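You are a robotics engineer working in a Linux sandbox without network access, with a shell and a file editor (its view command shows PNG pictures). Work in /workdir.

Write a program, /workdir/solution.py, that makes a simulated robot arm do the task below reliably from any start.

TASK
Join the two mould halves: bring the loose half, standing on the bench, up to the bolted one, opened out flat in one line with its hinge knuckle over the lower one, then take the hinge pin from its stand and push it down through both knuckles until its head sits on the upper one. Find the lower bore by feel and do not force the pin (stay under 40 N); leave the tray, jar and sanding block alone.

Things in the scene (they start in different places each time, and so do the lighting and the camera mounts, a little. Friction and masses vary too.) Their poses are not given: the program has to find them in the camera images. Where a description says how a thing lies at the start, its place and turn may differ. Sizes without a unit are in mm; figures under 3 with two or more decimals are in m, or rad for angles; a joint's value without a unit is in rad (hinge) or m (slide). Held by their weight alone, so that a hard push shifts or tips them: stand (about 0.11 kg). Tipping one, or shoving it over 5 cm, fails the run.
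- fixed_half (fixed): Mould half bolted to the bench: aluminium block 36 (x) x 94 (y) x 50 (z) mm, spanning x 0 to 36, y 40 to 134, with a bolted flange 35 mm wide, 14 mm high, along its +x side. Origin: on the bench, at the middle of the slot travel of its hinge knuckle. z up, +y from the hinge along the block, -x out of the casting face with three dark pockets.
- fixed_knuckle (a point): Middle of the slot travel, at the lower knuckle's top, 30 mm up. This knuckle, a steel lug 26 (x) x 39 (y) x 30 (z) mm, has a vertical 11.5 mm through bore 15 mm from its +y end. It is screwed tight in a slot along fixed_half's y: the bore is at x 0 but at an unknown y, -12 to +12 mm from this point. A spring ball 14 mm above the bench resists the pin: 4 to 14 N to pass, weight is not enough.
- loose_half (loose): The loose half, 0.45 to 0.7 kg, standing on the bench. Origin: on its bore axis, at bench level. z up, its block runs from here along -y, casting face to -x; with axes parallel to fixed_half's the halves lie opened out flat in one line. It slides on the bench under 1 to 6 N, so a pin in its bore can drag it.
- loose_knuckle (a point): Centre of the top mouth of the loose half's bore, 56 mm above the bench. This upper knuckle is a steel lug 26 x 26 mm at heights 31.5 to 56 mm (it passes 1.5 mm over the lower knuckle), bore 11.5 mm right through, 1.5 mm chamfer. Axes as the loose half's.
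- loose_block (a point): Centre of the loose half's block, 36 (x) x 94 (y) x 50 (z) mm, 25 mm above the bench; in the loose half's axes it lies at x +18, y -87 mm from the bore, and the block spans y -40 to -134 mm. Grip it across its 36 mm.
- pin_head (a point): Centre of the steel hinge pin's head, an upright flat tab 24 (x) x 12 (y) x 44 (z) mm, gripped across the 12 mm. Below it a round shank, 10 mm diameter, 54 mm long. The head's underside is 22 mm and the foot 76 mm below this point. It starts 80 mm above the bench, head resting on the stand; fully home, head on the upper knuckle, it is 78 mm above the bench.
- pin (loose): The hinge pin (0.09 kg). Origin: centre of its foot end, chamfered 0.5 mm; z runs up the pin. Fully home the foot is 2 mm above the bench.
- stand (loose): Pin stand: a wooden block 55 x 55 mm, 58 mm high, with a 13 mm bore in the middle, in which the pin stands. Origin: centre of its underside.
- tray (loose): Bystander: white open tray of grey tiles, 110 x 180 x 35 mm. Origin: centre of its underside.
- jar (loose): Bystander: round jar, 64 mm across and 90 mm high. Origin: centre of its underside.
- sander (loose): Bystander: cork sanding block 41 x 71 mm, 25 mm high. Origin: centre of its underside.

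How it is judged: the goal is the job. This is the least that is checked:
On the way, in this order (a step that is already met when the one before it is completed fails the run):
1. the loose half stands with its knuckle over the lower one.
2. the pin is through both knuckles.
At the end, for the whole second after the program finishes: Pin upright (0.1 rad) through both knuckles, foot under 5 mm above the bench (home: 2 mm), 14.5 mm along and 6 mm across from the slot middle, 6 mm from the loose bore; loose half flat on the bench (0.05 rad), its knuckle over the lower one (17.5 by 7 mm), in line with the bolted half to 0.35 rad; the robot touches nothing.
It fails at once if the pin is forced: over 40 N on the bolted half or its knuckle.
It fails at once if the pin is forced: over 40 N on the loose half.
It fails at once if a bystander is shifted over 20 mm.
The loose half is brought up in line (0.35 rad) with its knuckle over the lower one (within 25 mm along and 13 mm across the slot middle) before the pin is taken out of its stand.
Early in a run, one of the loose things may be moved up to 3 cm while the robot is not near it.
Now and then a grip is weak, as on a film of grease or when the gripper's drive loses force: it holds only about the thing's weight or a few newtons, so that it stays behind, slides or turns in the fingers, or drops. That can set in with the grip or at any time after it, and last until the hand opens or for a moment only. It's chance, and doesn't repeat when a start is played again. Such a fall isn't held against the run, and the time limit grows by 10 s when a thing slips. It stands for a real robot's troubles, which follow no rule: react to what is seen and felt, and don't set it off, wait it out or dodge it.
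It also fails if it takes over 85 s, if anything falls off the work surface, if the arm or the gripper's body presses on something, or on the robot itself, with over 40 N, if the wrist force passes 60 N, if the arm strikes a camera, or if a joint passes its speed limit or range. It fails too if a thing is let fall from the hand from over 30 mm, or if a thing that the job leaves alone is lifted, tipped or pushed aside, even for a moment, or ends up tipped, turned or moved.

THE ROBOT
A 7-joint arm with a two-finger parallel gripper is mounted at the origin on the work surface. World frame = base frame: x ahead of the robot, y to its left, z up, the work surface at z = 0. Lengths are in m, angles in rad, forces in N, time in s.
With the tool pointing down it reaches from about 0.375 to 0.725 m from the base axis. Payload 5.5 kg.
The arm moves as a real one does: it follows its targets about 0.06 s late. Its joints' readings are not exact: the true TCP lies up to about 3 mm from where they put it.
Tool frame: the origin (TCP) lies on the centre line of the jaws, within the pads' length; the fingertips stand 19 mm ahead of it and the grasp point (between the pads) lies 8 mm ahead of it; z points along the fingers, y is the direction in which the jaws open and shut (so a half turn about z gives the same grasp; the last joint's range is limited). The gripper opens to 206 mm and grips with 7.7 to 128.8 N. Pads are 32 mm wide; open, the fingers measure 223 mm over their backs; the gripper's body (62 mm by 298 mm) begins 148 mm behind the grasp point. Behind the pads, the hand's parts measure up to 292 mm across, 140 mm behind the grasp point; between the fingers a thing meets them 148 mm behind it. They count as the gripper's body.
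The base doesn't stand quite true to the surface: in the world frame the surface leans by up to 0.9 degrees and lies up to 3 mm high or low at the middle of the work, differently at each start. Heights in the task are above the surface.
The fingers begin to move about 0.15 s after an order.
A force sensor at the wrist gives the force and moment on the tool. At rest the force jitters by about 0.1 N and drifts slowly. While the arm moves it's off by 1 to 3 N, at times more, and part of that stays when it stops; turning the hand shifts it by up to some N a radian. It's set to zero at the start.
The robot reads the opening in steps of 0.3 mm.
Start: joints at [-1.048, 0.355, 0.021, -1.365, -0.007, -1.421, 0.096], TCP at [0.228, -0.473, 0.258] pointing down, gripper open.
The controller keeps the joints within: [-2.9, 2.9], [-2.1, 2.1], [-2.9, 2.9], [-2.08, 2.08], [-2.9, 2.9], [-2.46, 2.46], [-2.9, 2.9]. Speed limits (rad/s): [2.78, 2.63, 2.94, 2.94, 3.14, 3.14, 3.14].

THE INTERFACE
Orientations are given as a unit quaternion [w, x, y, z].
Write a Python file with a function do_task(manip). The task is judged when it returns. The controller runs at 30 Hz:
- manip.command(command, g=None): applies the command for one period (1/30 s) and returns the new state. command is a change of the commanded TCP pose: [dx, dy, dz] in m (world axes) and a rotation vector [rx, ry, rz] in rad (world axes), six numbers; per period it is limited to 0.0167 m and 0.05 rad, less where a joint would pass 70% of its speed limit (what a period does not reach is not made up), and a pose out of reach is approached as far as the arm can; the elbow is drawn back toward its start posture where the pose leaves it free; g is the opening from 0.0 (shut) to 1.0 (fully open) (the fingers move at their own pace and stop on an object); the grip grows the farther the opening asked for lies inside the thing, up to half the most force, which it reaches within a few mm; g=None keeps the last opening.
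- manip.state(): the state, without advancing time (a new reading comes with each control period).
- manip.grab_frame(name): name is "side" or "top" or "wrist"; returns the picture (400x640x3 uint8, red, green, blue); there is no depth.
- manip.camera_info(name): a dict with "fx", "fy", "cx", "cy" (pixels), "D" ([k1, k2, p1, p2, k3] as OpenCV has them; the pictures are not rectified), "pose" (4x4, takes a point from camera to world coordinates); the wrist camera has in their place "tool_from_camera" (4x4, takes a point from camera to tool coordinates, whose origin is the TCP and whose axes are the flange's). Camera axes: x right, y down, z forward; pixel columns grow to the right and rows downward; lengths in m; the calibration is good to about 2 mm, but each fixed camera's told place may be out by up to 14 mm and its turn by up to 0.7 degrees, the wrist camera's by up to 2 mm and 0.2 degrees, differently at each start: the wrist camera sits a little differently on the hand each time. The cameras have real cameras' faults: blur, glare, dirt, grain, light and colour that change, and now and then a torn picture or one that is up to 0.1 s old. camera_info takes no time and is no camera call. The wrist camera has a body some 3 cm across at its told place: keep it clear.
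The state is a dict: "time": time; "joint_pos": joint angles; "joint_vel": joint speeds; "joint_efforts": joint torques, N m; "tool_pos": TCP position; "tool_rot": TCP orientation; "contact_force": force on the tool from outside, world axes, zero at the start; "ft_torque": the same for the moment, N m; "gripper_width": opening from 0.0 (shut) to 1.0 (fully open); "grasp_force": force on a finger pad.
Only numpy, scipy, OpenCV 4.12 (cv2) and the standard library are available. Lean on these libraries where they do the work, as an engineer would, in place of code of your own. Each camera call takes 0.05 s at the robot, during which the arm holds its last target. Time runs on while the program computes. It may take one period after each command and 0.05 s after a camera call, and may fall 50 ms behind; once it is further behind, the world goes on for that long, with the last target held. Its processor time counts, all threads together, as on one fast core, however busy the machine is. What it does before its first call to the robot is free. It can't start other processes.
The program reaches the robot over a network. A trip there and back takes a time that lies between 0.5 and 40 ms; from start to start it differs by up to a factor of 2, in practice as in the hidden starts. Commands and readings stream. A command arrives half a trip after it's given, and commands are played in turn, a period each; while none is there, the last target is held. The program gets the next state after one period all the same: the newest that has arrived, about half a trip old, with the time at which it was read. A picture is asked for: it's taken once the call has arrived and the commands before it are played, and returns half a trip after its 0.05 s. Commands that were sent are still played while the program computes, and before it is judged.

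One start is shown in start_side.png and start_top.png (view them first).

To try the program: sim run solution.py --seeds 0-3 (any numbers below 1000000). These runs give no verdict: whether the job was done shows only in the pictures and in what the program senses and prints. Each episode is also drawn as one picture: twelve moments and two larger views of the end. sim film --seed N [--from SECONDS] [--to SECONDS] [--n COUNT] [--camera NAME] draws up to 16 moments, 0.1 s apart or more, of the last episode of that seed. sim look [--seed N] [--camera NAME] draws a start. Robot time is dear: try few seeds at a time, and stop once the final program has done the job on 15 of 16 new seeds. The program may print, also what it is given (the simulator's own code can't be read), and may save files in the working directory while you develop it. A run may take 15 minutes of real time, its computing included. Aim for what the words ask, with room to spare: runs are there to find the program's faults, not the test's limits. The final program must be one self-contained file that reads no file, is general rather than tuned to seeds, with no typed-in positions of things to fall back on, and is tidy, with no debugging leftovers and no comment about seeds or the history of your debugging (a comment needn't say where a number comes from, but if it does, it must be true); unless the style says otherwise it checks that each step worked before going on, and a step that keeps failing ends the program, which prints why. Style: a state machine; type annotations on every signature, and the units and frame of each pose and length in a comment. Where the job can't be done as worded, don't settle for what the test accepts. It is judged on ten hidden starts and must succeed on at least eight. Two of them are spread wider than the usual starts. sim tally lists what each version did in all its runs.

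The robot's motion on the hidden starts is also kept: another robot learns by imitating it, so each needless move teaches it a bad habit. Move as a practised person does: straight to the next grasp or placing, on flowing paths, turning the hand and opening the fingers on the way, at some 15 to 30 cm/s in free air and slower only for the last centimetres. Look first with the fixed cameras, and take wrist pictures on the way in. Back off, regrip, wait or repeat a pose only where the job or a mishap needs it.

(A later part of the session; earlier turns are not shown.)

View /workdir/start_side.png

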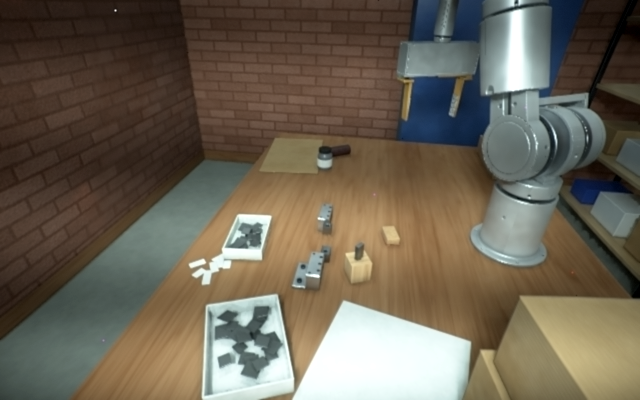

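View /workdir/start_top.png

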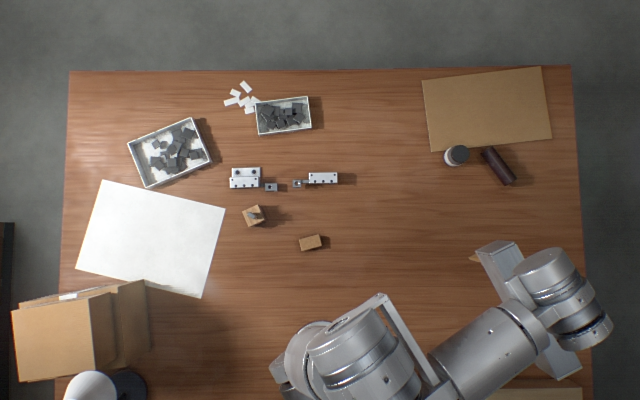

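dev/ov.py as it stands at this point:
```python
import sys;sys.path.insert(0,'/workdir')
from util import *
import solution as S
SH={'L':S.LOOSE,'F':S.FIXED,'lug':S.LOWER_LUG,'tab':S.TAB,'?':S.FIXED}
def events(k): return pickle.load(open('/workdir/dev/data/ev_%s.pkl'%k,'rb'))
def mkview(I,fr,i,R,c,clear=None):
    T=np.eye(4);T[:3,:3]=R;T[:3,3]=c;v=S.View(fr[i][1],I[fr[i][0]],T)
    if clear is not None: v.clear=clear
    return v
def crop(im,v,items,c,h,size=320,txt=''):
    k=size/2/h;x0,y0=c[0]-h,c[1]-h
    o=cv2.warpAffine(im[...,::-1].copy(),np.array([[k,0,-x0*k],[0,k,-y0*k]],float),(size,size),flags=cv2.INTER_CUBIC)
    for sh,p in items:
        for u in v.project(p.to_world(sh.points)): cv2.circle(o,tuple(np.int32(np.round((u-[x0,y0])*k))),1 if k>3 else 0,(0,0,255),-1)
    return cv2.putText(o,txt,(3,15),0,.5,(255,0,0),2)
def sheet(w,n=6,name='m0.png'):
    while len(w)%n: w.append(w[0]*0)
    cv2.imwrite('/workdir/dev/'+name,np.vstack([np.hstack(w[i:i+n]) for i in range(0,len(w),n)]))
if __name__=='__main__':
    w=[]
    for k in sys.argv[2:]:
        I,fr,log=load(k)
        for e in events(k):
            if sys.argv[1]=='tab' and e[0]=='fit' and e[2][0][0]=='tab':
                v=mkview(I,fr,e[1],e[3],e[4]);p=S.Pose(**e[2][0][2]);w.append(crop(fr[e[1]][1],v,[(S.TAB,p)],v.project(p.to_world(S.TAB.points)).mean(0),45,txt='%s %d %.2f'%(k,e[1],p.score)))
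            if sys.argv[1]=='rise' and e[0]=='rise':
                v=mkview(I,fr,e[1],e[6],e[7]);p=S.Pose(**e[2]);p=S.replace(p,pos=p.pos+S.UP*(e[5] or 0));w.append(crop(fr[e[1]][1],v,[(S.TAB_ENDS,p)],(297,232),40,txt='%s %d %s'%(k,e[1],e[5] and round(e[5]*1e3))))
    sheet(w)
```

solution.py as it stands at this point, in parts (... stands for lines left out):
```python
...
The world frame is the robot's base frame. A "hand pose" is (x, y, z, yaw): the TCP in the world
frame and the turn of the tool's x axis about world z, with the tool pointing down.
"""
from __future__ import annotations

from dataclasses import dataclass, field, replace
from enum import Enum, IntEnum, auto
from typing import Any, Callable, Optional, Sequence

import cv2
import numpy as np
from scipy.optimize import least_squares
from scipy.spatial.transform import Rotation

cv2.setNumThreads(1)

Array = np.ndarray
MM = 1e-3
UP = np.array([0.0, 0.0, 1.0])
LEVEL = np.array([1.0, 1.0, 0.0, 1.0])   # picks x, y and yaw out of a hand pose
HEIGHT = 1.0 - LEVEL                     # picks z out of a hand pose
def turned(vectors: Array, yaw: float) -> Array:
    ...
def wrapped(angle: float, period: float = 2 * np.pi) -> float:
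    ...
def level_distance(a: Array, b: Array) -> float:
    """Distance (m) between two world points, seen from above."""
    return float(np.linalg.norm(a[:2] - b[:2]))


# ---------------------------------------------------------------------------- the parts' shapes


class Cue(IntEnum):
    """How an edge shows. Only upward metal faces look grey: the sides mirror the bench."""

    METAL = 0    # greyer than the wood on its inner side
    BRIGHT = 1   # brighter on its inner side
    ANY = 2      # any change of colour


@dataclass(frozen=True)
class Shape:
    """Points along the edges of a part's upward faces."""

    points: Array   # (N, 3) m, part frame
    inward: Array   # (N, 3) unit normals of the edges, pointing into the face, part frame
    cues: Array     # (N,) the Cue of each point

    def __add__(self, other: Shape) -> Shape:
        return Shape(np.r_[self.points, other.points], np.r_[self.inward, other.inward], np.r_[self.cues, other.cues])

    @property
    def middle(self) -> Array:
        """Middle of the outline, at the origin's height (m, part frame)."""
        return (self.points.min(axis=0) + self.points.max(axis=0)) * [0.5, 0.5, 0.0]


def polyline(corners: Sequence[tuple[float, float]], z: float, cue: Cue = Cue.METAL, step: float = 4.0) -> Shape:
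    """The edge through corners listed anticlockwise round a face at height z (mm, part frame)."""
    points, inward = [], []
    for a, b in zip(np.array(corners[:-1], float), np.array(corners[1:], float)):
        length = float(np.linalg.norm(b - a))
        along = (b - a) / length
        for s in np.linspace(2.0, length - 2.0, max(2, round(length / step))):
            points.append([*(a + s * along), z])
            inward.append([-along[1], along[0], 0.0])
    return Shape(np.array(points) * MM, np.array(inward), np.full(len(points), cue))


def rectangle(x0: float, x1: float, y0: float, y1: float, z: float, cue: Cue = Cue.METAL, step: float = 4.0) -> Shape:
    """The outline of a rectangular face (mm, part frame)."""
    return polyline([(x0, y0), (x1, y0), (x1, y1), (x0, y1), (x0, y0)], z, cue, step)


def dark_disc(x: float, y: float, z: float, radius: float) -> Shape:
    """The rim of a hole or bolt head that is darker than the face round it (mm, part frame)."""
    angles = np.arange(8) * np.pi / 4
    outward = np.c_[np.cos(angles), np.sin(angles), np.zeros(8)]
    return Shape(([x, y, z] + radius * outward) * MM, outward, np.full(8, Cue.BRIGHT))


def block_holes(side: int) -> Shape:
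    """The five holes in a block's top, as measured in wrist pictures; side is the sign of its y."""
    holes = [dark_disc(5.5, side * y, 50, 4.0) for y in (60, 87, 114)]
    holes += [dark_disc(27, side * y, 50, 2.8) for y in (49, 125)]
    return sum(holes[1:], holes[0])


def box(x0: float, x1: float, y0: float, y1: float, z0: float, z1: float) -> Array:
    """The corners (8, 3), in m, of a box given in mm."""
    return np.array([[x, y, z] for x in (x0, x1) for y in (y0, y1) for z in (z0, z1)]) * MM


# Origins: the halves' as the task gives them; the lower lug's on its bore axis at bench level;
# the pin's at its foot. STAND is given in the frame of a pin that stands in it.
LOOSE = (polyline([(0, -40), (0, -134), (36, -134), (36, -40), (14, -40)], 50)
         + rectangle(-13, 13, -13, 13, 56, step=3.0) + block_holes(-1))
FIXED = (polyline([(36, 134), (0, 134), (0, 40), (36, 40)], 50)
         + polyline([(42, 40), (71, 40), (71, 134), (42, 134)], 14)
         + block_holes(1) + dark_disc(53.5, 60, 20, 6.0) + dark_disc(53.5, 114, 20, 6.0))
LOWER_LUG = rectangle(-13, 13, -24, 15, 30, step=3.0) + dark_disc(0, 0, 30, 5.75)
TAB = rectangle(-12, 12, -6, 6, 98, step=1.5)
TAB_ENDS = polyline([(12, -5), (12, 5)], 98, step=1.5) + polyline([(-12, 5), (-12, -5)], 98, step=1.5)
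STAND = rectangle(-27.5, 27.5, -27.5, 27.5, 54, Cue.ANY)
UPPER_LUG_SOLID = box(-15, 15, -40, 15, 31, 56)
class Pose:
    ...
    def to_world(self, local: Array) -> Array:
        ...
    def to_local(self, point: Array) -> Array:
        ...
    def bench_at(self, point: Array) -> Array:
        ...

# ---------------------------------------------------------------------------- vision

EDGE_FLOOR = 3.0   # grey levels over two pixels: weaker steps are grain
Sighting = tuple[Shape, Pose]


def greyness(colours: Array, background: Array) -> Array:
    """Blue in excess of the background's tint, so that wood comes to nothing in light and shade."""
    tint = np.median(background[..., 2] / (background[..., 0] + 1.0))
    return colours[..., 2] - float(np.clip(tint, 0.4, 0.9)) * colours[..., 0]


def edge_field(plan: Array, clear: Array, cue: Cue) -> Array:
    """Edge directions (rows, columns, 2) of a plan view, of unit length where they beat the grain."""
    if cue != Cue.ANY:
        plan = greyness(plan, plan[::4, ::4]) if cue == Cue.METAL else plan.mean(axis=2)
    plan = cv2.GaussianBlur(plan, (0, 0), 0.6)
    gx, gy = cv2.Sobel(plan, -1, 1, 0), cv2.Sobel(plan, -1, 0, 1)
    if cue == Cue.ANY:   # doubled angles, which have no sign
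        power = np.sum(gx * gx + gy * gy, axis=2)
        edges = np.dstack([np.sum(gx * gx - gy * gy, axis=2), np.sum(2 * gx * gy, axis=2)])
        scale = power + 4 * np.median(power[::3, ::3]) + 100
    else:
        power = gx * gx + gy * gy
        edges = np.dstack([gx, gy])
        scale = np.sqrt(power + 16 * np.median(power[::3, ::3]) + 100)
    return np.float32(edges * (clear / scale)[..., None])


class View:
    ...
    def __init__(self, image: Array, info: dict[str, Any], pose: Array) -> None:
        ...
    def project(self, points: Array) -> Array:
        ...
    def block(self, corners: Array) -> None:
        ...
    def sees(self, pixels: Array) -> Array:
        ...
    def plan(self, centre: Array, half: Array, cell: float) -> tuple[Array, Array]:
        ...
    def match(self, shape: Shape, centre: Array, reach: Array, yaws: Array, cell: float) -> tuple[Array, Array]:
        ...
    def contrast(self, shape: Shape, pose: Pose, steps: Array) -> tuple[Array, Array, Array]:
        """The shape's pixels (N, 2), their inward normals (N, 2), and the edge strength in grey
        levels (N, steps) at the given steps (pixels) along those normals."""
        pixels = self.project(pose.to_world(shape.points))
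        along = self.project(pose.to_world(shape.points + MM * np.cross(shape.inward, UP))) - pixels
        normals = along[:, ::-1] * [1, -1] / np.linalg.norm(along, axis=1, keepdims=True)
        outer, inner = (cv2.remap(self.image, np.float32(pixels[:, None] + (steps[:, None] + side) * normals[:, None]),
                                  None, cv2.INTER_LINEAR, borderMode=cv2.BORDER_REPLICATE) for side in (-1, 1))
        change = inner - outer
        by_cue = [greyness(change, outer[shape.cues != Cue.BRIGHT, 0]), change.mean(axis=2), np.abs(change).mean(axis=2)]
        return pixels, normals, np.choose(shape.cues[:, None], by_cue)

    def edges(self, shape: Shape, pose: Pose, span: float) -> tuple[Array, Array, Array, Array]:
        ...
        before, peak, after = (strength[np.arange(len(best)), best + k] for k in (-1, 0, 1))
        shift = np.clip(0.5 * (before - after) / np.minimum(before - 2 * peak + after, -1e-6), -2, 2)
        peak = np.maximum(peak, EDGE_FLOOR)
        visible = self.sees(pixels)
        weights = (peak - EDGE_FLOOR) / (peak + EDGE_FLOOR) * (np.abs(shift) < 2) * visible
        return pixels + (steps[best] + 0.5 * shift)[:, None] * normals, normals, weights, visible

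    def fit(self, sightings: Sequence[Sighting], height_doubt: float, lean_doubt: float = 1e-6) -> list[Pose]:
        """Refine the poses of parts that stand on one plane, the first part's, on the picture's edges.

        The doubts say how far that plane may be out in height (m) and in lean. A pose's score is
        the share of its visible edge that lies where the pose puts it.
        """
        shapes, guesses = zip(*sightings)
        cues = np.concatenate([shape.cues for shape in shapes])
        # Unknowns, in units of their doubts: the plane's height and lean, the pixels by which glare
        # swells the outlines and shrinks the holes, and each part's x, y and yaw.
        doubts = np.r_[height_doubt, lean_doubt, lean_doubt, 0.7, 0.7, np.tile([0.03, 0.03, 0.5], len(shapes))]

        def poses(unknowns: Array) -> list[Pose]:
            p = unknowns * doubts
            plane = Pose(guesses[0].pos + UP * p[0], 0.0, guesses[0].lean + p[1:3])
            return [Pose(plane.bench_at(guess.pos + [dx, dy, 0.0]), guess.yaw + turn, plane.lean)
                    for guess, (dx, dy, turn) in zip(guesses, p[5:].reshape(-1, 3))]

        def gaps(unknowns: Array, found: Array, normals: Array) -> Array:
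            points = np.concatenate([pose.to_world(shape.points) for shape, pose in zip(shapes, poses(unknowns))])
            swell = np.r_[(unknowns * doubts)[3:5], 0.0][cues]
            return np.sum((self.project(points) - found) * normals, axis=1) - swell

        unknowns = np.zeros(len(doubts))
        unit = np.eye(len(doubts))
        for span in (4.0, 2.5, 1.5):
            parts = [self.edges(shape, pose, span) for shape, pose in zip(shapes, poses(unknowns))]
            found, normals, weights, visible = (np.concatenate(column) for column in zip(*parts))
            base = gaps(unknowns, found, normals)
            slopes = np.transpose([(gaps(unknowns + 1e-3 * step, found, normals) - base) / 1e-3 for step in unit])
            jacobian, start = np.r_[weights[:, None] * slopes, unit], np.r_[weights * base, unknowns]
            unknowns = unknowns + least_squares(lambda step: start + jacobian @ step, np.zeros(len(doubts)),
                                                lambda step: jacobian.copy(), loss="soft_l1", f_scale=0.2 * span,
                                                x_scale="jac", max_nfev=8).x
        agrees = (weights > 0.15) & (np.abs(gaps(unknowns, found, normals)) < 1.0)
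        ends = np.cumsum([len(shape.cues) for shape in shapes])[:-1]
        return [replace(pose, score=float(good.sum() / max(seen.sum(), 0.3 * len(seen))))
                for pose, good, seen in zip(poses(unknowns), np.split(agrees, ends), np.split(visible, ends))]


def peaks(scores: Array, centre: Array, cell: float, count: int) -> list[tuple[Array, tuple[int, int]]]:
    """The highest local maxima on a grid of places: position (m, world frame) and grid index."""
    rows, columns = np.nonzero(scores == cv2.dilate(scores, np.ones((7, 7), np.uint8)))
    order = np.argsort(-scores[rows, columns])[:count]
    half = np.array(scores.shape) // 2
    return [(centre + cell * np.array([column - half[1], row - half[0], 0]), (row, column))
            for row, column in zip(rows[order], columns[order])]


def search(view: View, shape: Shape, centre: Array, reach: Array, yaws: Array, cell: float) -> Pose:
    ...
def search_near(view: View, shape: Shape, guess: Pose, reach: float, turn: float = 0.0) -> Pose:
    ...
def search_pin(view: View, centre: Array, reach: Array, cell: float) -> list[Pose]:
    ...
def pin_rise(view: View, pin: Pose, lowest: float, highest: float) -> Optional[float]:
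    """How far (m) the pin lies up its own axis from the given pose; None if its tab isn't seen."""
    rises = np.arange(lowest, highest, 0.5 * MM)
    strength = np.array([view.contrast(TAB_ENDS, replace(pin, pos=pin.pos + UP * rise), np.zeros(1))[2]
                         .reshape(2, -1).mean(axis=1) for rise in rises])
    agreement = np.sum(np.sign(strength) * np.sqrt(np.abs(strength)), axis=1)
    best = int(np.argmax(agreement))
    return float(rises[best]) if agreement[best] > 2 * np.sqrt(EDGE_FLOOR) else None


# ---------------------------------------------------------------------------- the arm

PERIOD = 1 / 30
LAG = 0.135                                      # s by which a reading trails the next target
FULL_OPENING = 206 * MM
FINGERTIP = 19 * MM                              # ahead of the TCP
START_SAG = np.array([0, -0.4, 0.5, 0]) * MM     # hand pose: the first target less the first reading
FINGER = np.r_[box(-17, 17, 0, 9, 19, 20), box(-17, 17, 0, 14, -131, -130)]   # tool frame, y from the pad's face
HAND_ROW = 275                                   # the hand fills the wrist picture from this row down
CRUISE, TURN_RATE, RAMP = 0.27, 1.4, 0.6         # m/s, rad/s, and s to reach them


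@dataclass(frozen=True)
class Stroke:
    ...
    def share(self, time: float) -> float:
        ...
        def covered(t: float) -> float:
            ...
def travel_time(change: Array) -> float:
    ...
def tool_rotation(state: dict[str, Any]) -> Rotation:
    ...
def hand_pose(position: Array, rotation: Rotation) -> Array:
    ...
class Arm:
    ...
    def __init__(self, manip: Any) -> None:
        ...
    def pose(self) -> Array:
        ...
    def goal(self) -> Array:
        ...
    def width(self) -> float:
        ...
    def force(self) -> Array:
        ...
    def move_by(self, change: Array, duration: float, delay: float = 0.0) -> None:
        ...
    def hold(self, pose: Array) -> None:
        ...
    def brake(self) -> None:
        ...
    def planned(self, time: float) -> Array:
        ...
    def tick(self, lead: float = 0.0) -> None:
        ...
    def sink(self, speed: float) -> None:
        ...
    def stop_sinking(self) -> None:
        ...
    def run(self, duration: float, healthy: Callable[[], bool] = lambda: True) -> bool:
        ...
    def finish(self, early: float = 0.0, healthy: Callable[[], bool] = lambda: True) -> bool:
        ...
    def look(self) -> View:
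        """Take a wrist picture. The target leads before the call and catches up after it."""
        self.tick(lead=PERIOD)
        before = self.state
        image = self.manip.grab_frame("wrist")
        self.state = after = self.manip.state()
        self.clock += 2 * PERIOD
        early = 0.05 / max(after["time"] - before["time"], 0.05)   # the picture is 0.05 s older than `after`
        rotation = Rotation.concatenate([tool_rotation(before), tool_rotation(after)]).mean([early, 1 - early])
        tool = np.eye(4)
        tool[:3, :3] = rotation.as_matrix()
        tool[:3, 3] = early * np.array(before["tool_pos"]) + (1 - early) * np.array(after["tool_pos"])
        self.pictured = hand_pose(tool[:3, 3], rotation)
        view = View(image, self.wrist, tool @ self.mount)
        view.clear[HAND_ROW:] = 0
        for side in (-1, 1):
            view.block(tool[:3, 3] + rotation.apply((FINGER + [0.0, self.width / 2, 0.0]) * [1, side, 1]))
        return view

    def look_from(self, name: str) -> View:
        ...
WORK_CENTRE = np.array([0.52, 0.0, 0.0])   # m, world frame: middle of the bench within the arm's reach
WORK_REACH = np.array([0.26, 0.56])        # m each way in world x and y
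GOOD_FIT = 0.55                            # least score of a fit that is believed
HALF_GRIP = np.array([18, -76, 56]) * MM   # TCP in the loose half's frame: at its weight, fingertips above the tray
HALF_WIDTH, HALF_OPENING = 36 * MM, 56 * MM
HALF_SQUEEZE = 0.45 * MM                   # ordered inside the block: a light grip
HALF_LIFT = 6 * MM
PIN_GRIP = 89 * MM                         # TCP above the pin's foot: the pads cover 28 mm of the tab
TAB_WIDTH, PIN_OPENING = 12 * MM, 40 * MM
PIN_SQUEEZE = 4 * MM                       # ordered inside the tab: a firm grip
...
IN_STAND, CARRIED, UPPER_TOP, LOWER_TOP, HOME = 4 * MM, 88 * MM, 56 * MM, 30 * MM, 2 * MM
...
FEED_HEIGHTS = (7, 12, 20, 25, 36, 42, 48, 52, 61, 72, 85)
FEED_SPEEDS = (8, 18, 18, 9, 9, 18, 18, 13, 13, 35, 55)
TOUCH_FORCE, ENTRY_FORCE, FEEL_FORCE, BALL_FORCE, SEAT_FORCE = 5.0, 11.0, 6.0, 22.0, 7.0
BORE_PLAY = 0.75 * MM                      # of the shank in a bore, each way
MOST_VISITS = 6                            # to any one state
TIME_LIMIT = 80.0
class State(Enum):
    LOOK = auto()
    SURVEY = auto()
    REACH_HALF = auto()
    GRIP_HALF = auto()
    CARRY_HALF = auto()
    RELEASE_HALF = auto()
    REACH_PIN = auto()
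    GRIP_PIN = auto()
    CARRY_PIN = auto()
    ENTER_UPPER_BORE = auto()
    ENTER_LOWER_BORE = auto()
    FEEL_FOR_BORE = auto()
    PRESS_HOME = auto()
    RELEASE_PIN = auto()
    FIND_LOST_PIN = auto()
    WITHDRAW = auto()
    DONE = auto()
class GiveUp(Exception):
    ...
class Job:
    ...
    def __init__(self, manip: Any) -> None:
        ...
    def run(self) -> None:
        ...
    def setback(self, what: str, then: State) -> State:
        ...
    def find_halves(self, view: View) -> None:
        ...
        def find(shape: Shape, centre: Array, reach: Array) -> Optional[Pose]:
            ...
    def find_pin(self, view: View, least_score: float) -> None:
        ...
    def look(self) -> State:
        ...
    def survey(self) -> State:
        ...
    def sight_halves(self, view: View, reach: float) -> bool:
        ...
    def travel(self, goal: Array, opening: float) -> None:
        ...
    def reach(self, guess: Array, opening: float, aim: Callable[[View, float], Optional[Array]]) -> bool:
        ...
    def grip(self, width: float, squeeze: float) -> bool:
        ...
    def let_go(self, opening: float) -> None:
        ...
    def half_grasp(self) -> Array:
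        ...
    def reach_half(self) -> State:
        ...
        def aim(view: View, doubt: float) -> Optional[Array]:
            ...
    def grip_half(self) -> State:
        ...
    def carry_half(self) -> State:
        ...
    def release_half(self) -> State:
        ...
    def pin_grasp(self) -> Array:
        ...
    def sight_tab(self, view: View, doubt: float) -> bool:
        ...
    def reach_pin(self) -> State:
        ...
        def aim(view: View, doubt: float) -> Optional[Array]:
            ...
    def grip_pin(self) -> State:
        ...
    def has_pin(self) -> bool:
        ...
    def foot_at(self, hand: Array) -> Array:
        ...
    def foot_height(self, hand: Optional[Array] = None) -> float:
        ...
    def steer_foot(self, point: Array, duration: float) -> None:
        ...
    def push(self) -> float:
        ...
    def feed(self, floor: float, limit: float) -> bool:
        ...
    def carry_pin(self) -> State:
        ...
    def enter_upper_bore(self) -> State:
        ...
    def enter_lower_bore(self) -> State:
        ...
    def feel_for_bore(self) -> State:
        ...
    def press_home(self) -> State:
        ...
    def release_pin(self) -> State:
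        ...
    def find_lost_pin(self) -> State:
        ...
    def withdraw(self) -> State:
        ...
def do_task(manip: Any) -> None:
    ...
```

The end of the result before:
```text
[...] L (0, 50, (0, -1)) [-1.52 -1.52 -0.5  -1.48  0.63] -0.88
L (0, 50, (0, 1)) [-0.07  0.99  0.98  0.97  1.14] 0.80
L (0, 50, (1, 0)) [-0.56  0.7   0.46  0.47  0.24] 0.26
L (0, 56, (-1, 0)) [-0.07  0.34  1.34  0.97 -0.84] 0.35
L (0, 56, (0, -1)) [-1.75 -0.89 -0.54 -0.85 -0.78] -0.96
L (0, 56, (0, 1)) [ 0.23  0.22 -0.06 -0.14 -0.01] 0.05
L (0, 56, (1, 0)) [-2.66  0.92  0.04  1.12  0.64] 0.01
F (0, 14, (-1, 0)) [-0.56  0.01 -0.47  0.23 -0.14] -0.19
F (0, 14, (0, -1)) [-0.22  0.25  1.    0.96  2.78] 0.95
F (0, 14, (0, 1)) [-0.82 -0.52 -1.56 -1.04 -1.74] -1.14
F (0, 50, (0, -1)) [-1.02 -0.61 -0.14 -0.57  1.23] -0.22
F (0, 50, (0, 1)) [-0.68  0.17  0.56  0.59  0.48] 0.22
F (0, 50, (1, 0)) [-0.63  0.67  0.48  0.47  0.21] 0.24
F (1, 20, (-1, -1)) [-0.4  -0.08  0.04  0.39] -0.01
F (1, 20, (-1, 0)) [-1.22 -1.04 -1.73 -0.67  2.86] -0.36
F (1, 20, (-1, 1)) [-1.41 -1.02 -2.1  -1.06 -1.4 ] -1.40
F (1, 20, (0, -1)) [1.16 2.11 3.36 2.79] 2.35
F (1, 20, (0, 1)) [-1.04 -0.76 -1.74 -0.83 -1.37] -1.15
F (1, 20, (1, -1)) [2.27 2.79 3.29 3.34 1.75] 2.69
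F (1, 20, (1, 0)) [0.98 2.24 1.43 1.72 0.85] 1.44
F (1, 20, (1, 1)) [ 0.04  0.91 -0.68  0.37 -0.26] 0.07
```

```bash
cd /workdir; cat > dev/edit.py <<'E'
s=open('/workdir/solution.py').read()
def rep(a,b,n=1):
    global s
    assert s.count(a)==n,(a,s.count(a)); s=s.replace(a,b)
def between(a,b,new):
    global s
    assert s.count(a)==1,(a,s.count(a)); i=s.index(a);j=s.index(b,i);s=s[:i]+new+s[j:]
def save(): open('/workdir/solution.py','w').write(s)
E
cd dev; python3 - <<'E'
from edit import *
between("class Cue(IntEnum)","def box(",'''class Cue(IntEnum):
    """How an edge shows. Only upward metal faces look grey: the sides mirror the bench."""

    METAL = 0    # greyer than the wood on its inner side
    BRIGHT = 1   # brighter on its inner side
    ANY = 2      # any change of colour


@dataclass(frozen=True)
class Shape:
    """Points along the edges of a part's upward faces."""

    points: Array   # (N, 3) m, part frame
    inward: Array   # (N, 3) unit normals of the edges, pointing into the face, part frame
    cues: Array     # (N,) the Cue of each point
    blur: Array     # (N,) pixels by which each point may be misplaced: bevels shift with the light

    def __add__(self, other: Shape) -> Shape:
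        return Shape(*(np.r_[mine, theirs] for mine, theirs in zip(vars(self).values(), vars(other).values())))

    @property
    def middle(self) -> Array:
        """Middle of the outline, at the origin's height (m, part frame)."""
        return (self.points.min(axis=0) + self.points.max(axis=0)) * [0.5, 0.5, 0.0]


def polyline(corners: Sequence[tuple[float, float]], z: float, cue: Cue = Cue.METAL, step: float = 4.0,
             blur: float = 4.0) -> Shape:
    """The edge through corners listed anticlockwise round a face at height z (mm, part frame)."""
    points, inward = [], []
    for a, b in zip(np.array(corners[:-1], float), np.array(corners[1:], float)):
        length = float(np.linalg.norm(b - a))
        along = (b - a) / length
        for s in np.linspace(2.0, length - 2.0, max(2, round(length / step))):
            points.append([*(a + s * along), z])
            inward.append([-along[1], along[0], 0.0])
    return Shape(np.array(points) * MM, np.array(inward), np.full(len(points), cue), np.full(len(points), blur))


def rectangle(x0: float, x1: float, y0: float, y1: float, z: float, cue: Cue = Cue.METAL, step: float = 4.0,
              blur: float = 4.0) -> Shape:
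    """The outline of a rectangular face (mm, part frame)."""
    return polyline([(x0, y0), (x1, y0), (x1, y1), (x0, y1), (x0, y0)], z, cue, step, blur)


def dark_disc(x: float, y: float, z: float, radius: float, blur: float = 0.4, arc: float = 165.0) -> Shape:
    """The rim of a hole or bolt head (mm, part frame), for arc degrees either side of +x."""
    angles = np.radians(np.linspace(-arc, arc, 12))
    outward = np.c_[np.cos(angles), np.sin(angles), np.zeros(12)]
    return Shape(([x, y, z] + radius * outward) * MM, outward, np.full(12, Cue.BRIGHT), np.full(12, blur))


def block_holes(side: int) -> Shape:
    """The five holes in a block's top, as measured in wrist pictures; side is the sign of its y."""
    holes = [dark_disc(5.7, side * y, 50, 3.75, arc=135.0) for y in (60, 87, 114)]
    holes += [dark_disc(26.7, side * y, 50, 2.75) for y in (49, 125)]
    return sum(holes[1:], holes[0])


''')
between("         + block_holes(1) + dark","STAND =",'''         + block_holes(1) + dark_disc(53.5, 60, 18, 6.0, blur=8.0) + dark_disc(53.5, 114, 18, 6.0, blur=8.0))
LOWER_LUG = rectangle(-13, 13, -24, 15, 30, step=3.0, blur=2.0) + dark_disc(0, 0, 30, 5.75, blur=1.0)
TAB = rectangle(-12, 12, -6, 6, 98, step=1.5, blur=1.0)
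TAB_ENDS = polyline([(12, -4), (12, 4)], 98, step=1.0) + polyline([(-12, 4), (-12, -4)], 98, step=1.0)
''')
between("def greyness(","def edge_field",'''def brightness(colours: Array) -> Array:
    """The luma of colours (..., 3), which the cameras keep sharper than the hue."""
    return colours @ np.float32([0.3, 0.59, 0.11])


def greyness(colours: Array) -> Array:
    """Blue against red for colours (..., 3): high on metal, low on wood, alike in light and shade."""
    return 100 * np.log((colours[..., 2] + 15) / (colours[..., 0] + 15))


''')
rep("plan = greyness(plan, plan[::4, ::4]) if cue == Cue.METAL else plan.mean(axis=2)","plan = greyness(plan) if cue == Cue.METAL else brightness(plan)")
between("        change = inner - outer\n","        return pixels, normals, np.choose",'''        lighter, greyer = brightness(inner - outer), greyness(inner) - greyness(outer)
        by_cue = [np.sqrt(np.maximum(greyer, 0) * (np.abs(lighter) + EDGE_FLOOR)), lighter, np.abs(inner - outer).mean(axis=2)]
''')
between("    def fit(self","def peaks(",'''    def fit(self, sightings: Sequence[Sighting], height_doubt: float, lean_doubt: float = 1e-6) -> list[Pose]:
        """Refine the poses of parts that stand on one plane, the first part's, on the picture's edges.

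        The doubts say how far that plane may be out in height (m) and in lean. A pose's score is
        the share of its visible edge that lies where the pose puts it.
        """
        shapes, guesses = zip(*sightings)
        whole = sum(shapes[1:], shapes[0])
        # The unknowns, in units of their doubts: the plane's height and lean, the pixels by which glare
        # swells the outlines and shrinks the holes, and each part's x, y and yaw.
        doubts = np.r_[height_doubt, lean_doubt, lean_doubt, 0.5, 0.5, np.tile([0.03, 0.03, 0.5], len(shapes))]

        def poses(unknowns: Array) -> list[Pose]:
            p = unknowns * doubts
            plane = Pose(guesses[0].pos + UP * p[0], 0.0, guesses[0].lean + p[1:3])
            return [Pose(plane.bench_at(guess.pos + [dx, dy, 0.0]), wrapped(guess.yaw + turn), plane.lean)
                    for guess, (dx, dy, turn) in zip(guesses, p[5:].reshape(-1, 3))]

        def gaps(unknowns: Array, found: Array, normals: Array) -> Array:
            points = np.concatenate([pose.to_world(shape.points) for shape, pose in zip(shapes, poses(unknowns))])
            swell = np.r_[(unknowns * doubts)[3:5], 0.0][whole.cues]
            return np.sum((self.project(points) - found) * normals, axis=1) - swell

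        unknowns, unit = np.zeros(len(doubts)), np.eye(len(doubts))
        for span, least_blur in ((4.0, 3.0), (2.5, 1.0), (2.0, 0.0)):
            parts = [self.edges(shape, pose, span) for shape, pose in zip(shapes, poses(unknowns))]
            found, normals, weights, visible = (np.concatenate(column) for column in zip(*parts))
            base = gaps(unknowns, found, normals)
            slopes = np.transpose([(gaps(unknowns + 1e-3 * step, found, normals) - base) / 1e-3 for step in unit])
            step = np.zeros(len(doubts))
            for _ in range(5):   # least squares, reweighted against stray edges
                left = base + slopes @ step
                trust = weights / np.maximum(whole.blur, least_blur) / np.hypot(1.0, left / (0.4 + 0.4 * least_blur))
                step = np.linalg.lstsq(np.r_[trust[:, None] * slopes, unit], -np.r_[trust * base, unknowns])[0]
            unknowns = unknowns + step
        agrees = (weights > 0.15) & (np.abs(gaps(unknowns, found, normals)) < np.clip(whole.blur, 0.8, 1.6))
        ends = np.cumsum([len(shape.cues) for shape in shapes])[:-1]
        return [replace(pose, score=float(good.sum() / max(seen.sum(), 0.3 * len(seen))))
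                for pose, good, seen in zip(poses(unknowns), np.split(agrees, ends), np.split(visible, ends))]


''')
rep("from scipy.optimize import least_squares\n","")
rep("    agreement = np.sum(np.sign(strength) * np.sqrt(np.abs(strength)), axis=1)\n","    agreement = np.sqrt(strength).sum(axis=1)\n")
between("FINGER = np.r_","CRUISE,",'''# What hides the bench from the wrist camera: a finger and its carriage (tool frame, y from the
# pad's face), and the gripper's body (the picture's rows from HAND_ROW down).
FINGER = np.r_[box(-17, 17, 0, 9, 19, 20), box(-17, 17, 0, 14, -131, -130)]
CARRIAGE = box(0, 33, 0, 75, -131, -130)
HAND_ROW = 290
''')
rep('''        view = View(image, self.wrist, tool @ self.mount)
        view.clear[HAND_ROW:] = 0
        for side in (-1, 1):
            view.block(tool[:3, 3] + rotation.apply((FINGER + [0.0, self.width / 2, 0.0]) * [1, side, 1]))
''','''        view = View(image, self.wrist, tool @ self.mount)
        view.clear[HAND_ROW:] = 0
        for solid, side in product((FINGER, CARRIAGE), (-1, 1)):
            view.block(tool[:3, 3] + rotation.apply((solid + [0.0, self.width / 2, 0.0]) * [1, side, 1]))
''')
rep("from typing import","from itertools import product\nfrom typing import")
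save()
E
cat > replay.py <<'E'
from ov import *
import time
np.set_printoptions(precision=1,suppress=True,linewidth=200)
class M:
    def __init__(s,I,f): s.I,s.f,s.st=I,f,f[2]
    def state(s): return s.st
    def camera_info(s,n): return s.I[n]
    def command(s,c,g=None): return s.st
    def grab_frame(s,n): s.st=s.f[3];return s.f[1]
def view(I,f,dy=0):
    a=S.Arm(M(I,f));a.mount[1,3]+=dy;return a.look(),a
def fmt(p): return '%s %.3f s%.2f'%(p.pos*1e3,p.yaw,p.score)
if __name__=='__main__':
  w=[]
  for k in sys.argv[1:]:
    I,fr,log=load(k);seen=set();print(k)
    for e in events(k)[::1]:
        if e[0]!='fit' or fr[e[1]][0]!='wrist': continue
        names=[x[0] for x in e[2]]
        if k=='eb8137' and e[1]>12: continue
        v,a=view(I,fr[e[1]]);P=[S.Pose(x[2]['pos'],x[2]['yaw']) for x in e[2]];t=time.time()
        if names==['tab']:
            g=S.search_pin(v,P[0].pos,np.full(2,.04),.002)[0];r=v.fit([(S.TAB,g)],.0005)
            w.append(crop(fr[e[1]][1],v,[(S.TAB,r[0])],v.project(r[0].to_world(S.TAB.points)).mean(0),45,txt='%s %d %.2f'%(k,e[1],r[0].score)));G=[g]
        else:
            G=[S.search_near(v,SH[n],p,.02,.06) for n,p in zip(names,P)]
            r=v.fit([(SH[n],g) for n,g in zip(names,G)],.001 if names==['lug'] else .004,.008 if len(names)>1 else 1e-6)
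        print(' ',e[1],' | '.join('%s r%.2f %s'%(n,g.score,fmt(p)) for n,g,p in zip(names,G,r)),r[0].lean*1e3 if len(r)>1 else '','%.0fms'%((time.time()-t)*1e3))
        if names==['lug'] and k not in seen:
            seen.add(k);im=fr[e[1]][1].copy();im[v.clear==0]//=2;w.append(crop(im,v,[],(300,220),110))
  sheet(w)
E
python3 replay.py dfb932 93cdb3 eb8137 f981ae 7b5a88
```

View /workdir/dev/m0.png

```text
dfb932
  1 L r0.77 [566.4 -70.4  -1. ] -0.177 s0.81  16ms
  2 L r0.85 [565.5 -78.    2. ] -0.216 s0.91  12ms
  3 L r0.63 [565.8 -77.8   1.7] -0.214 s0.89  12ms
  3 lug r0.86 [567.7   0.3   2.2] -0.245 s0.70  9ms
  4 L r0.72 [568.4   0.4   2.5] -0.262 s0.82  13ms
  4 L r0.72 [568.4   0.4   2.4] -0.263 s0.83 | F r0.53 [566.2  -6.6   2.4] -0.241 s0.78 [-1.2  0.3] 23ms
  5 tab r0.69 [538.8 337.3   4.4] 0.667 s0.69  40ms
  6 tab r0.57 [540.6 333.4   4.4] 0.716 s0.75  39ms
  7 tab r0.58 [539.6 333.9   4.4] 0.605 s0.67  37ms
  8 tab r0.53 [540.1 333.8   4.4] 0.657 s0.83  37ms
  9 tab r0.51 [539.2 333.7   4.4] 0.633 s0.65  33ms
  10 tab r0.52 [540.1 334.3   4.4] 0.619 s0.67  27ms
  12 tab r0.66 [540.  333.3   4.4] 0.616 s0.85  27ms
  13 tab r0.55 [540.6 333.    4.4] 0.704 s0.71  26ms
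  14 tab r0.53 [539.7 332.6   4.4] 0.692 s0.73  25ms
  15 tab r0.54 [540.4 333.2   4.4] 0.776 s0.79  26ms
  16 tab r0.54 [540.3 333.3   4.4] 0.739 s0.83  27ms
  17 tab r0.57 [539.4 333.    4.4] 0.702 s0.81  28ms
  18 L r0.68 [567.4   1.    1.8] -0.263 s0.86 | F r0.89 [565.6  -6.1   1.8] -0.241 s0.88 [0.3 2.9] 23ms
  19 L r0.66 [567.    0.7   2.5] -0.261 s0.87 | F r0.87 [565.2  -6.1   2.4] -0.241 s0.87 [0.1 2.9] 26ms
  20 L r0.64 [566.8   2.    3. ] -0.259 s0.93 | F r0.88 [565.8  -6.5   3. ] -0.236 s0.85 [-1.6  1.3] 38ms
  21 L r0.64 [566.9   2.    3.2] -0.261 s0.92 | F r0.88 [565.8  -6.4   3.2] -0.238 s0.87 [-0.8  4.9] 38ms
  22 L r0.63 [566.8   1.9   2.9] -0.260 s0.90 | F r0.87 [565.6  -6.3   2.9] -0.238 s0.89 [0.4 3.4] 25ms
93cdb3
  1 L r0.89 [615.9 -13.6  -1.7] -0.319 s0.91  25ms
  2 L r0.91 [615.4 -15.4  -3. ] -0.325 s0.86  22ms
  3 L r0.61 [616.4 -14.8  -2.9] -0.329 s0.87  22ms
  3 lug r0.72 [625.5  79.1  -2.9] -0.221 s0.79  13ms
  4 L r0.60 [616.6 -15.   -3. ] -0.329 s0.92  20ms
  4 lug r0.72 [625.5  79.2  -2.7] -0.222 s0.71  12ms
  5 L r0.60 [616.6 -14.7  -2.9] -0.328 s0.87  19ms
  5 lug r0.72 [625.6  79.1  -2.5] -0.221 s0.71  12ms
  6 L r0.63 [625.6  77.6  -2.1] -0.230 s0.85  18ms
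  6 L r0.63 [625.7  77.8  -1.5] -0.231 s0.88 | F r0.48 [625.9  75.6  -1.5] -0.208 s0.80 [-0.4  1.8] 33ms
  7 tab r0.75 [442.  229.7   1.3] 0.860 s0.83  42ms
  8 tab r0.72 [443.2 228.    1.3] 0.829 s0.69  45ms
  9 tab r0.65 [442.6 228.7   1.3] 0.813 s0.92  44ms
  10 tab r0.51 [442.  228.3   1.3] 0.785 s0.94  41ms
  11 L r0.82 [624.8  77.4  -1.6] -0.232 s0.88 | F r0.90 [624.9  75.2  -1.6] -0.217 s0.90 [1.6 5.1] 39ms
  12 L r0.74 [624.1  77.7  -1.5] -0.228 s0.86 | F r0.89 [624.5  75.7  -1.5] -0.210 s0.91 [2.6 5.3] 32ms
  13 L r0.73 [626.2  78.6  -1.1] -0.257 s0.85 | F r0.89 [624.6  75.6  -1.1] -0.208 s0.85 [1.7 2.5] 34ms
eb8137
  1 L r0.90 [457.7  -5.6  -2.6] 0.107 s0.88  20ms
  2 L r0.90 [457.3  -8.6  -9.7] 0.106 s0.87  15ms
  3 L r0.60 [457.4  -7.3  -4.2] 0.108 s0.90  17ms
  3 lug r0.92 [461.6  59.9  -3.4] -0.030 s0.82  14ms
  4 L r0.70 [462.1  58.9  -3.8] -0.030 s0.81  23ms
  4 L r0.70 [462.2  58.9  -3.6] -0.031 s0.79 | F r0.43 [461.9  68.9  -3.6] -0.009 s0.79 [ 0.  -0.9] 37ms
  5 tab r0.25 [397.  196.7  -4.1] 1.257 s0.44  43ms
  6 tab r0.67 [394.7 187.9  -4.1] 2.596 s0.90  43ms
  7 tab r0.75 [394.4 188.3  -4.1] 2.425 s0.75  42ms
  8 tab r0.57 [394.  188.4  -4.1] 2.554 s0.65  38ms
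  9 L r0.87 [462.5  58.4  -2.4] -0.030 s0.95 | F r0.89 [461.9  68.4  -2.4] -0.011 s0.83 [-0.8  0.8] 34ms
  10 L r0.78 [462.1  58.4  -3.6] -0.029 s0.92 | F r0.87 [462.1  68.5  -3.6] -0.007 s0.80 [ 0.2 -0. ] 33ms
  11 L r0.77 [460.3  58.1  -2.7] 0.014 s0.93 | F r0.87 [461.9  69.1  -2.6] -0.020 s0.81 [-1.1  3.7] 32ms
  12 L r0.77 [459.9  57.7  -3.7] 0.017 s0.93 | F r0.87 [462.   68.6  -3.7] -0.008 s0.79 [-1.6  0.6] 36ms
f981ae
  1 L r0.85 [661.8   1.7   2.5] -0.032 s0.88  20ms
  2 L r0.91 [661.8   1.1   0.8] -0.028 s0.87  19ms
  3 L r0.61 [661.1   1.    0.4] -0.021 s0.83  21ms
  3 lug r0.90 [679.3  60.9   0.5] -0.185 s0.70  14ms
  4 L r0.72 [680.6  60.5   0.6] -0.243 s0.83  21ms
  4 L r0.73 [680.3  60.   -0.8] -0.243 s0.84 | F r0.52 [679.5  58.   -0.8] -0.210 s0.79 [-3.  -5.9] 34ms
  5 tab r0.61 [429.  172.4   0.1] 0.546 s0.94  41ms
  6 tab r0.74 [430.  171.6   0. ] 0.511 s0.81  38ms
  7 tab r0.59 [429.3 171.7   0.1] 0.559 s0.83  39ms
  8 L r0.86 [681.8  58.5  -0.6] -0.250 s0.87 | F r0.91 [680.9  56.5  -0.6] -0.218 s0.90 [-2.8 -6.1] 36ms
  9 L r0.76 [680.9  59.   -0.3] -0.246 s0.89 | F r0.90 [679.9  57.   -0.3] -0.213 s0.90 [-2.8 -6.1] 35ms
  10 L r0.73 [681.   59.   -0.7] -0.246 s0.84 | F r0.90 [680.   57.1  -0.7] -0.213 s0.90 [-1.9 -6.4] 36ms
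7b5a88
  1 L r0.72 [625.   64.3   0.4] 0.158 s0.94  20ms
  2 L r0.86 [624.5  62.8  -1. ] 0.157 s0.94  20ms
  3 L r0.62 [623.7  62.8  -1.1] 0.151 s0.86  22ms
  3 lug r0.85 [620.3 116.5  -1.8] 0.120 s0.95  13ms
  4 L r0.63 [619.4 115.4  -1.1] 0.150 s0.83  17ms
  4 L r0.62 [619.3 115.1  -1.9] 0.151 s0.83 | F r0.46 [619.8 121.   -1.9] 0.129 s0.83 [ 0.3 -3.9] 31ms
  5 tab r0.48 [439.5 171.3  -1.5] 2.707 s0.92  28ms
  6 tab r0.74 [443.  171.2  -1.4] 2.685 s0.94  27ms
  7 tab r0.54 [442.3 171.3  -1.4] 2.736 s0.77  28ms
  8 L r0.82 [619.8 117.2  -0.7] 0.152 s0.77 | F r0.86 [620.5 122.9  -0.7] 0.134 s0.85 [-1.8 -2.7] 25ms
  9 L r0.75 [620.2 117.5  -1.1] 0.150 s0.77 | F r0.85 [620.8 123.1  -1.1] 0.131 s0.83 [ 0.5 -1.5] 23ms
  10 L r0.70 [620.1 117.6  -1.8] 0.149 s0.83 | F r0.84 [620.7 123.4  -1.8] 0.131 s0.78 [-1.9  0.9] 23ms
```

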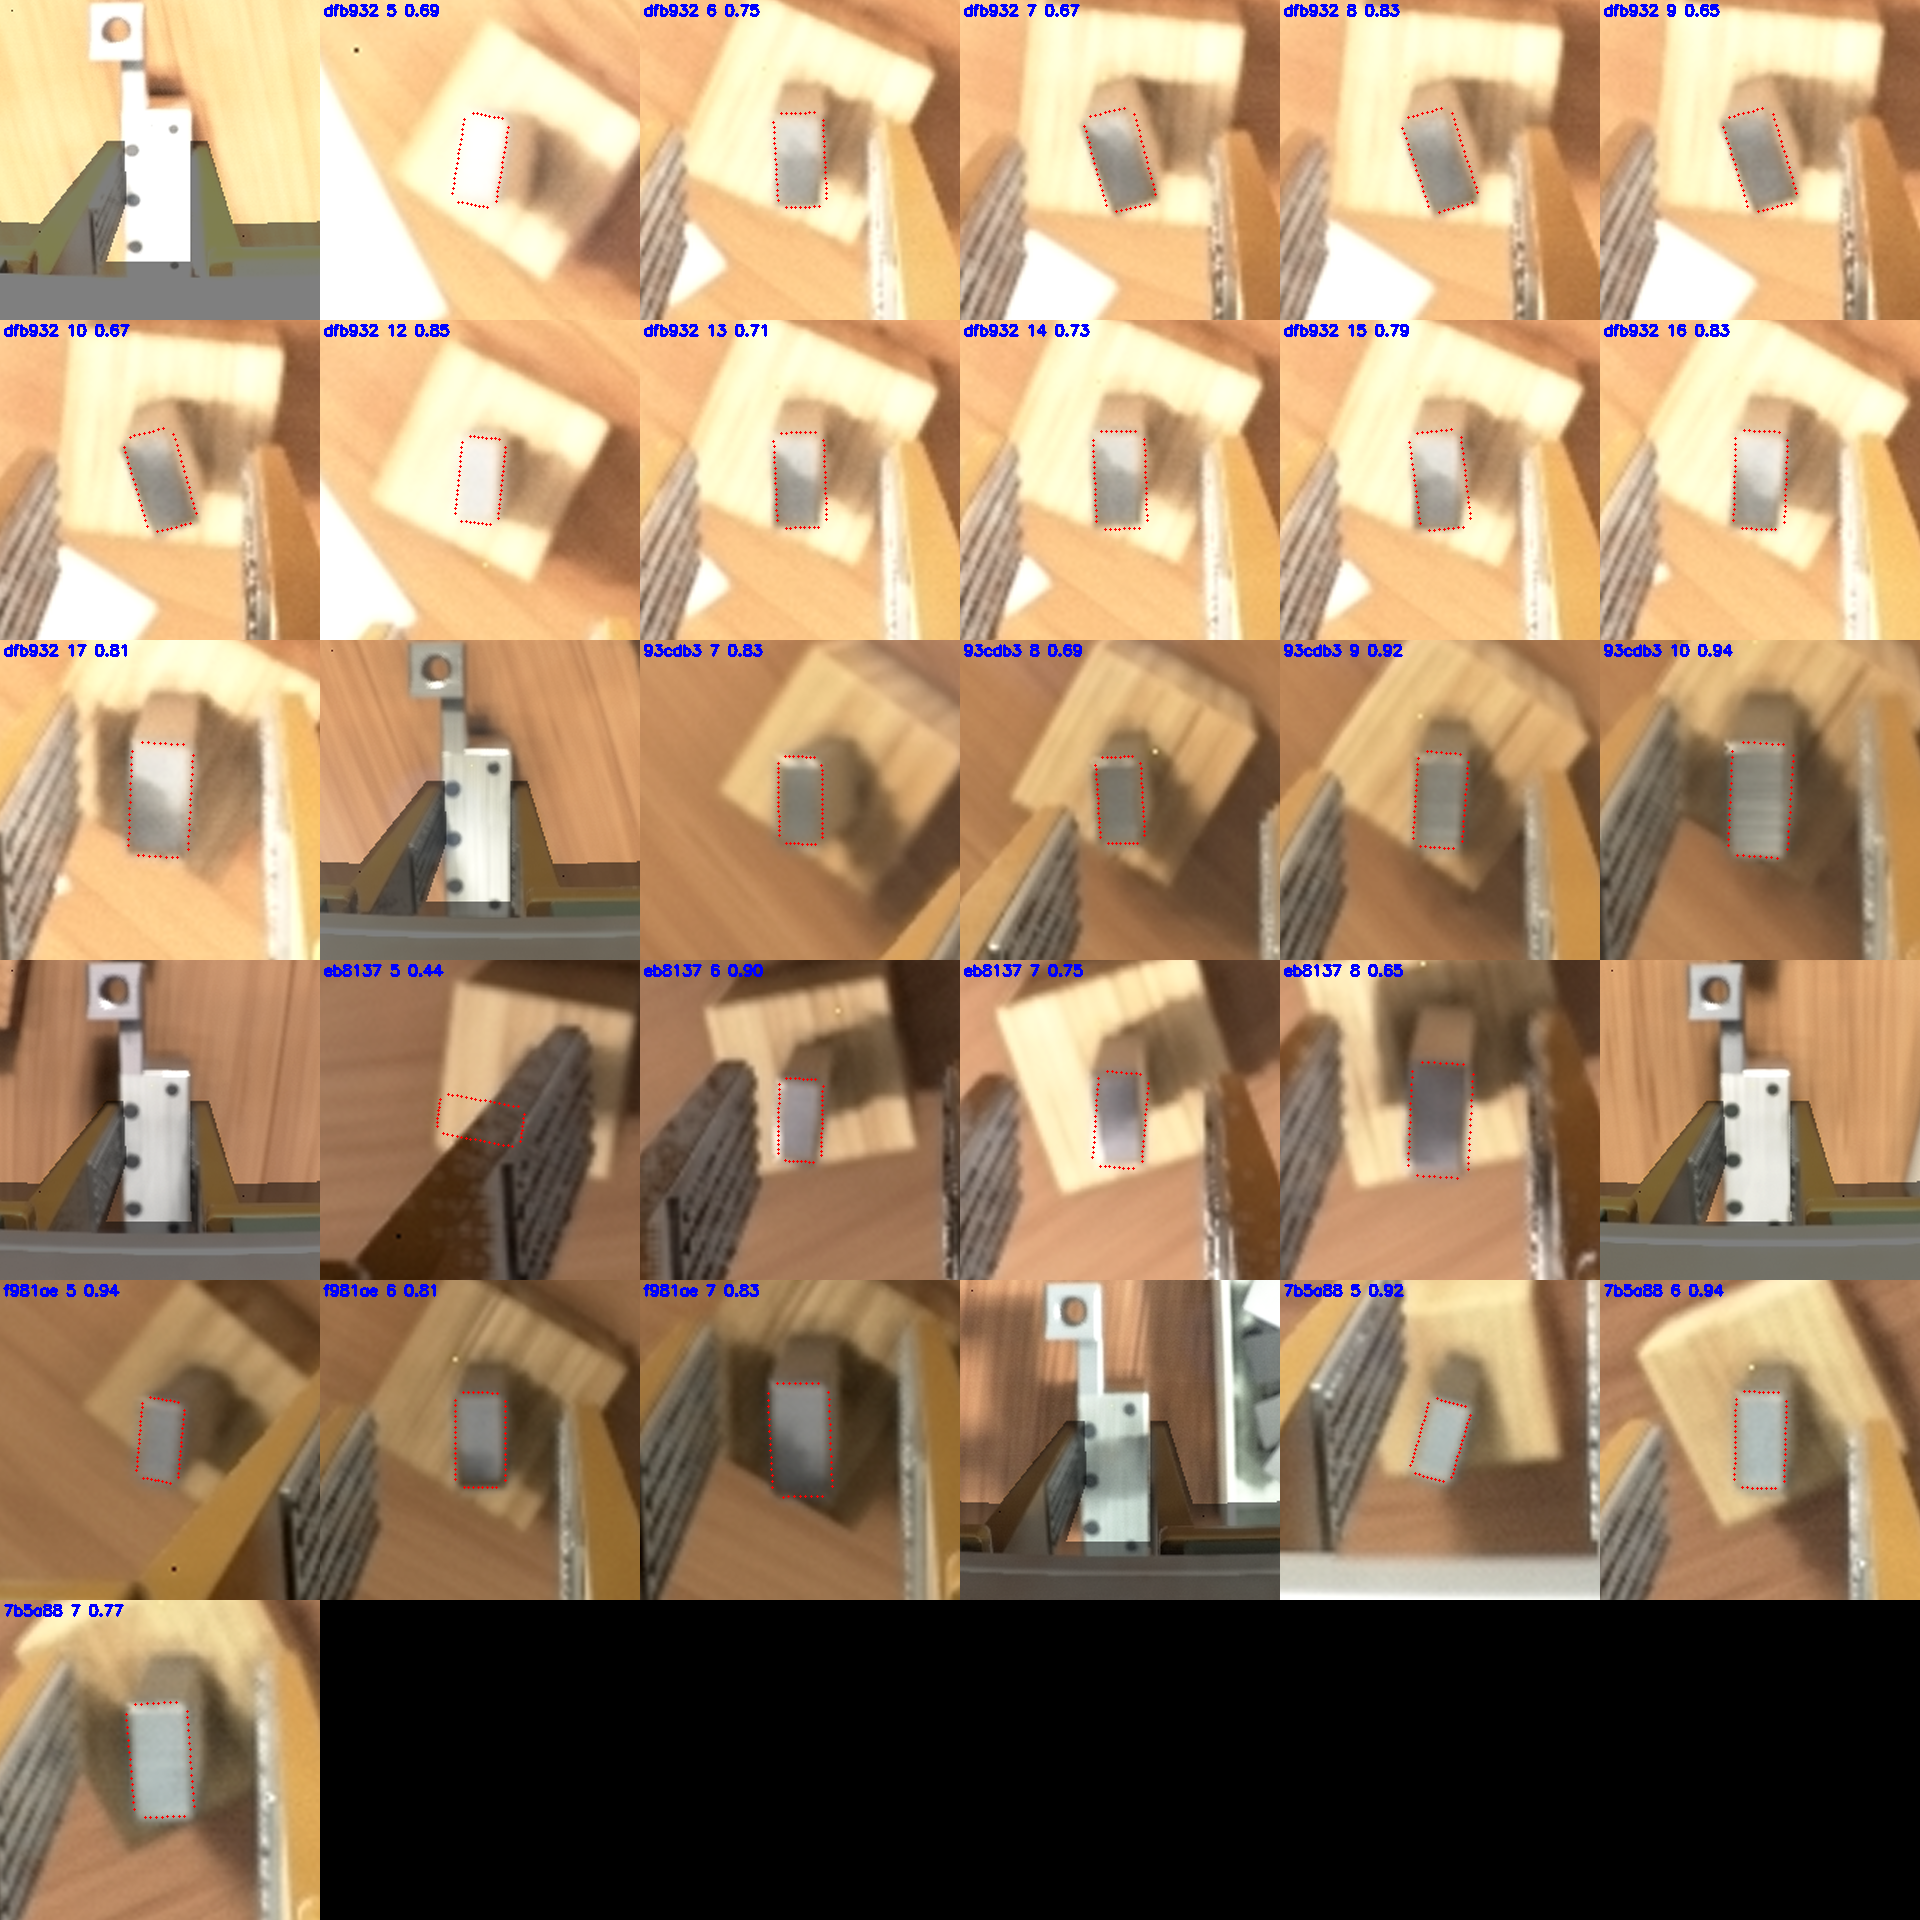

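```bash
cd /workdir/dev; cat > standz.py <<'E'
from replay import *
truth={'7b5a88':-1.3+3.2,'93cdb3':-1.3+1.6,'eb8137':-3.6-.7,'dfb932':2.9+3.3,'f981ae':np.nan}
w=[]
for k,tz in truth.items():
    I,fr,log=load(k)
    for e in events(k):
        if e[0]=='fit' and e[2][0][0]=='tab':
            v,a=view(I,fr[e[1]]);P=e[2][0][2]
            g=S.search_pin(v,P['pos'],np.full(2,.04),.002)[0];t,=v.fit([(S.TAB,g)],.0005)
            t2,=v.fit([(S.TAB,g)],.02)
            v.block(t.to_world(S.box(-14,14,-8,8,54,98)))
            s=S.search(v,S.STAND,t.pos,np.full(2,.003),np.arange(30)*np.pi/60,.001)
            s2,=v.fit([(S.STAND,s)],.02)
            sp=np.linalg.norm(fr[e[1]][3]['tool_pos']-fr[e[1]][2]['tool_pos'])/.09
            print(k,e[1],'v%.0f'%(sp*1e3),'truth %.1f tabz %.1f standz %.1f s%.2f'%(tz+4,t2.pos[2]*1e3,s2.pos[2]*1e3,s2.score),(s2.pos-t.pos)*1e3)
            w.append(crop(fr[e[1]][1],v,[(S.STAND,s2)],v.project(s2.to_world(S.STAND.points)).mean(0),55,txt='%s %d'%(k,e[1])))
sheet(w)
E
python3 standz.py
```

```text
7b5a88 5 v164 truth 5.9 tabz 4.6 standz -2.3 s0.85 [-2.1 -0.9 -0.8]
7b5a88 6 v54 truth 5.9 tabz -2.4 standz 4.6 s0.78 [ 4.6 -1.   6. ]
7b5a88 7 v11 truth 5.9 tabz 6.2 standz 1.9 s0.81 [ 5.9 -1.1  3.3]
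93cdb3 7 v267 truth 4.3 tabz 1.4 standz 4.6 s0.96 [0.8 0.3 3.3]
93cdb3 8 v40 truth 4.3 tabz 4.7 standz 4.9 s1.00 [0.2 0.7 3.7]
93cdb3 9 v86 truth 4.3 tabz -0.4 standz 3.0 s0.86 [-0.   1.2  1.8]
93cdb3 10 v1 truth 4.3 tabz 6.9 standz 4.3 s0.84 [0.5 1.5 3. ]
eb8137 5 v161 truth -0.3 tabz -4.0 standz -0.8 s0.97 [-1.8 -7.1  3.3]
eb8137 6 v28 truth -0.3 tabz -11.7 standz -2.0 s0.95 [ 1.2 -0.   2.1]
eb8137 7 v82 truth -0.3 tabz 5.5 standz 2.4 s1.00 [ 2.4 -0.7  6.5]
eb8137 8 v2 truth -0.3 tabz -20.4 standz 0.6 s0.96 [ 2.4 -0.2  4.7]
dfb932 5 v252 truth 10.2 tabz 5.0 standz 10.6 s0.77 [ 2.  -1.3  6.2]
dfb932 6 v79 truth 10.2 tabz -4.0 standz 8.9 s0.95 [-0.1  1.4  4.5]
dfb932 7 v7 truth 10.2 tabz -9.2 standz 11.0 s0.97 [1.1 0.9 6.6]
dfb932 8 v13 truth 10.2 tabz -12.1 standz 11.4 s0.98 [0.8 1.  7. ]
dfb932 9 v2 truth 10.2 tabz -9.8 standz 11.3 s1.00 [1.5 1.1 6.8]
dfb932 10 v1 truth 10.2 tabz -15.0 standz 11.2 s0.97 [0.7 0.6 6.8]
dfb932 12 v181 truth 10.2 tabz 1.5 standz 12.6 s1.00 [0.9 1.2 8.2]
dfb932 13 v60 truth 10.2 tabz -7.1 standz 11.7 s0.95 [0.6 1.8 7.3]
dfb932 14 v2 truth 10.2 tabz -6.1 standz 10.8 s1.00 [1.2 2.1 6.4]
dfb932 15 v3 truth 10.2 tabz -3.5 standz 10.8 s0.97 [0.4 1.5 6.4]
dfb932 16 v13 truth 10.2 tabz -4.9 standz 11.3 s0.98 [0.6 1.6 6.9]
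dfb932 17 v1 truth 10.2 tabz 2.1 standz 9.1 s0.94 [1.2 1.7 4.7]
f981ae 5 v223 truth nan tabz -0.3 standz 0.8 s1.00 [-0.4 -0.3  0.7]
f981ae 6 v54 truth nan tabz -6.6 standz 2.7 s0.98 [ 0.4 -0.2  2.7]
f981ae 7 v1 truth nan tabz 0.6 standz 4.2 s0.88 [0.9 0.  4.2]
```

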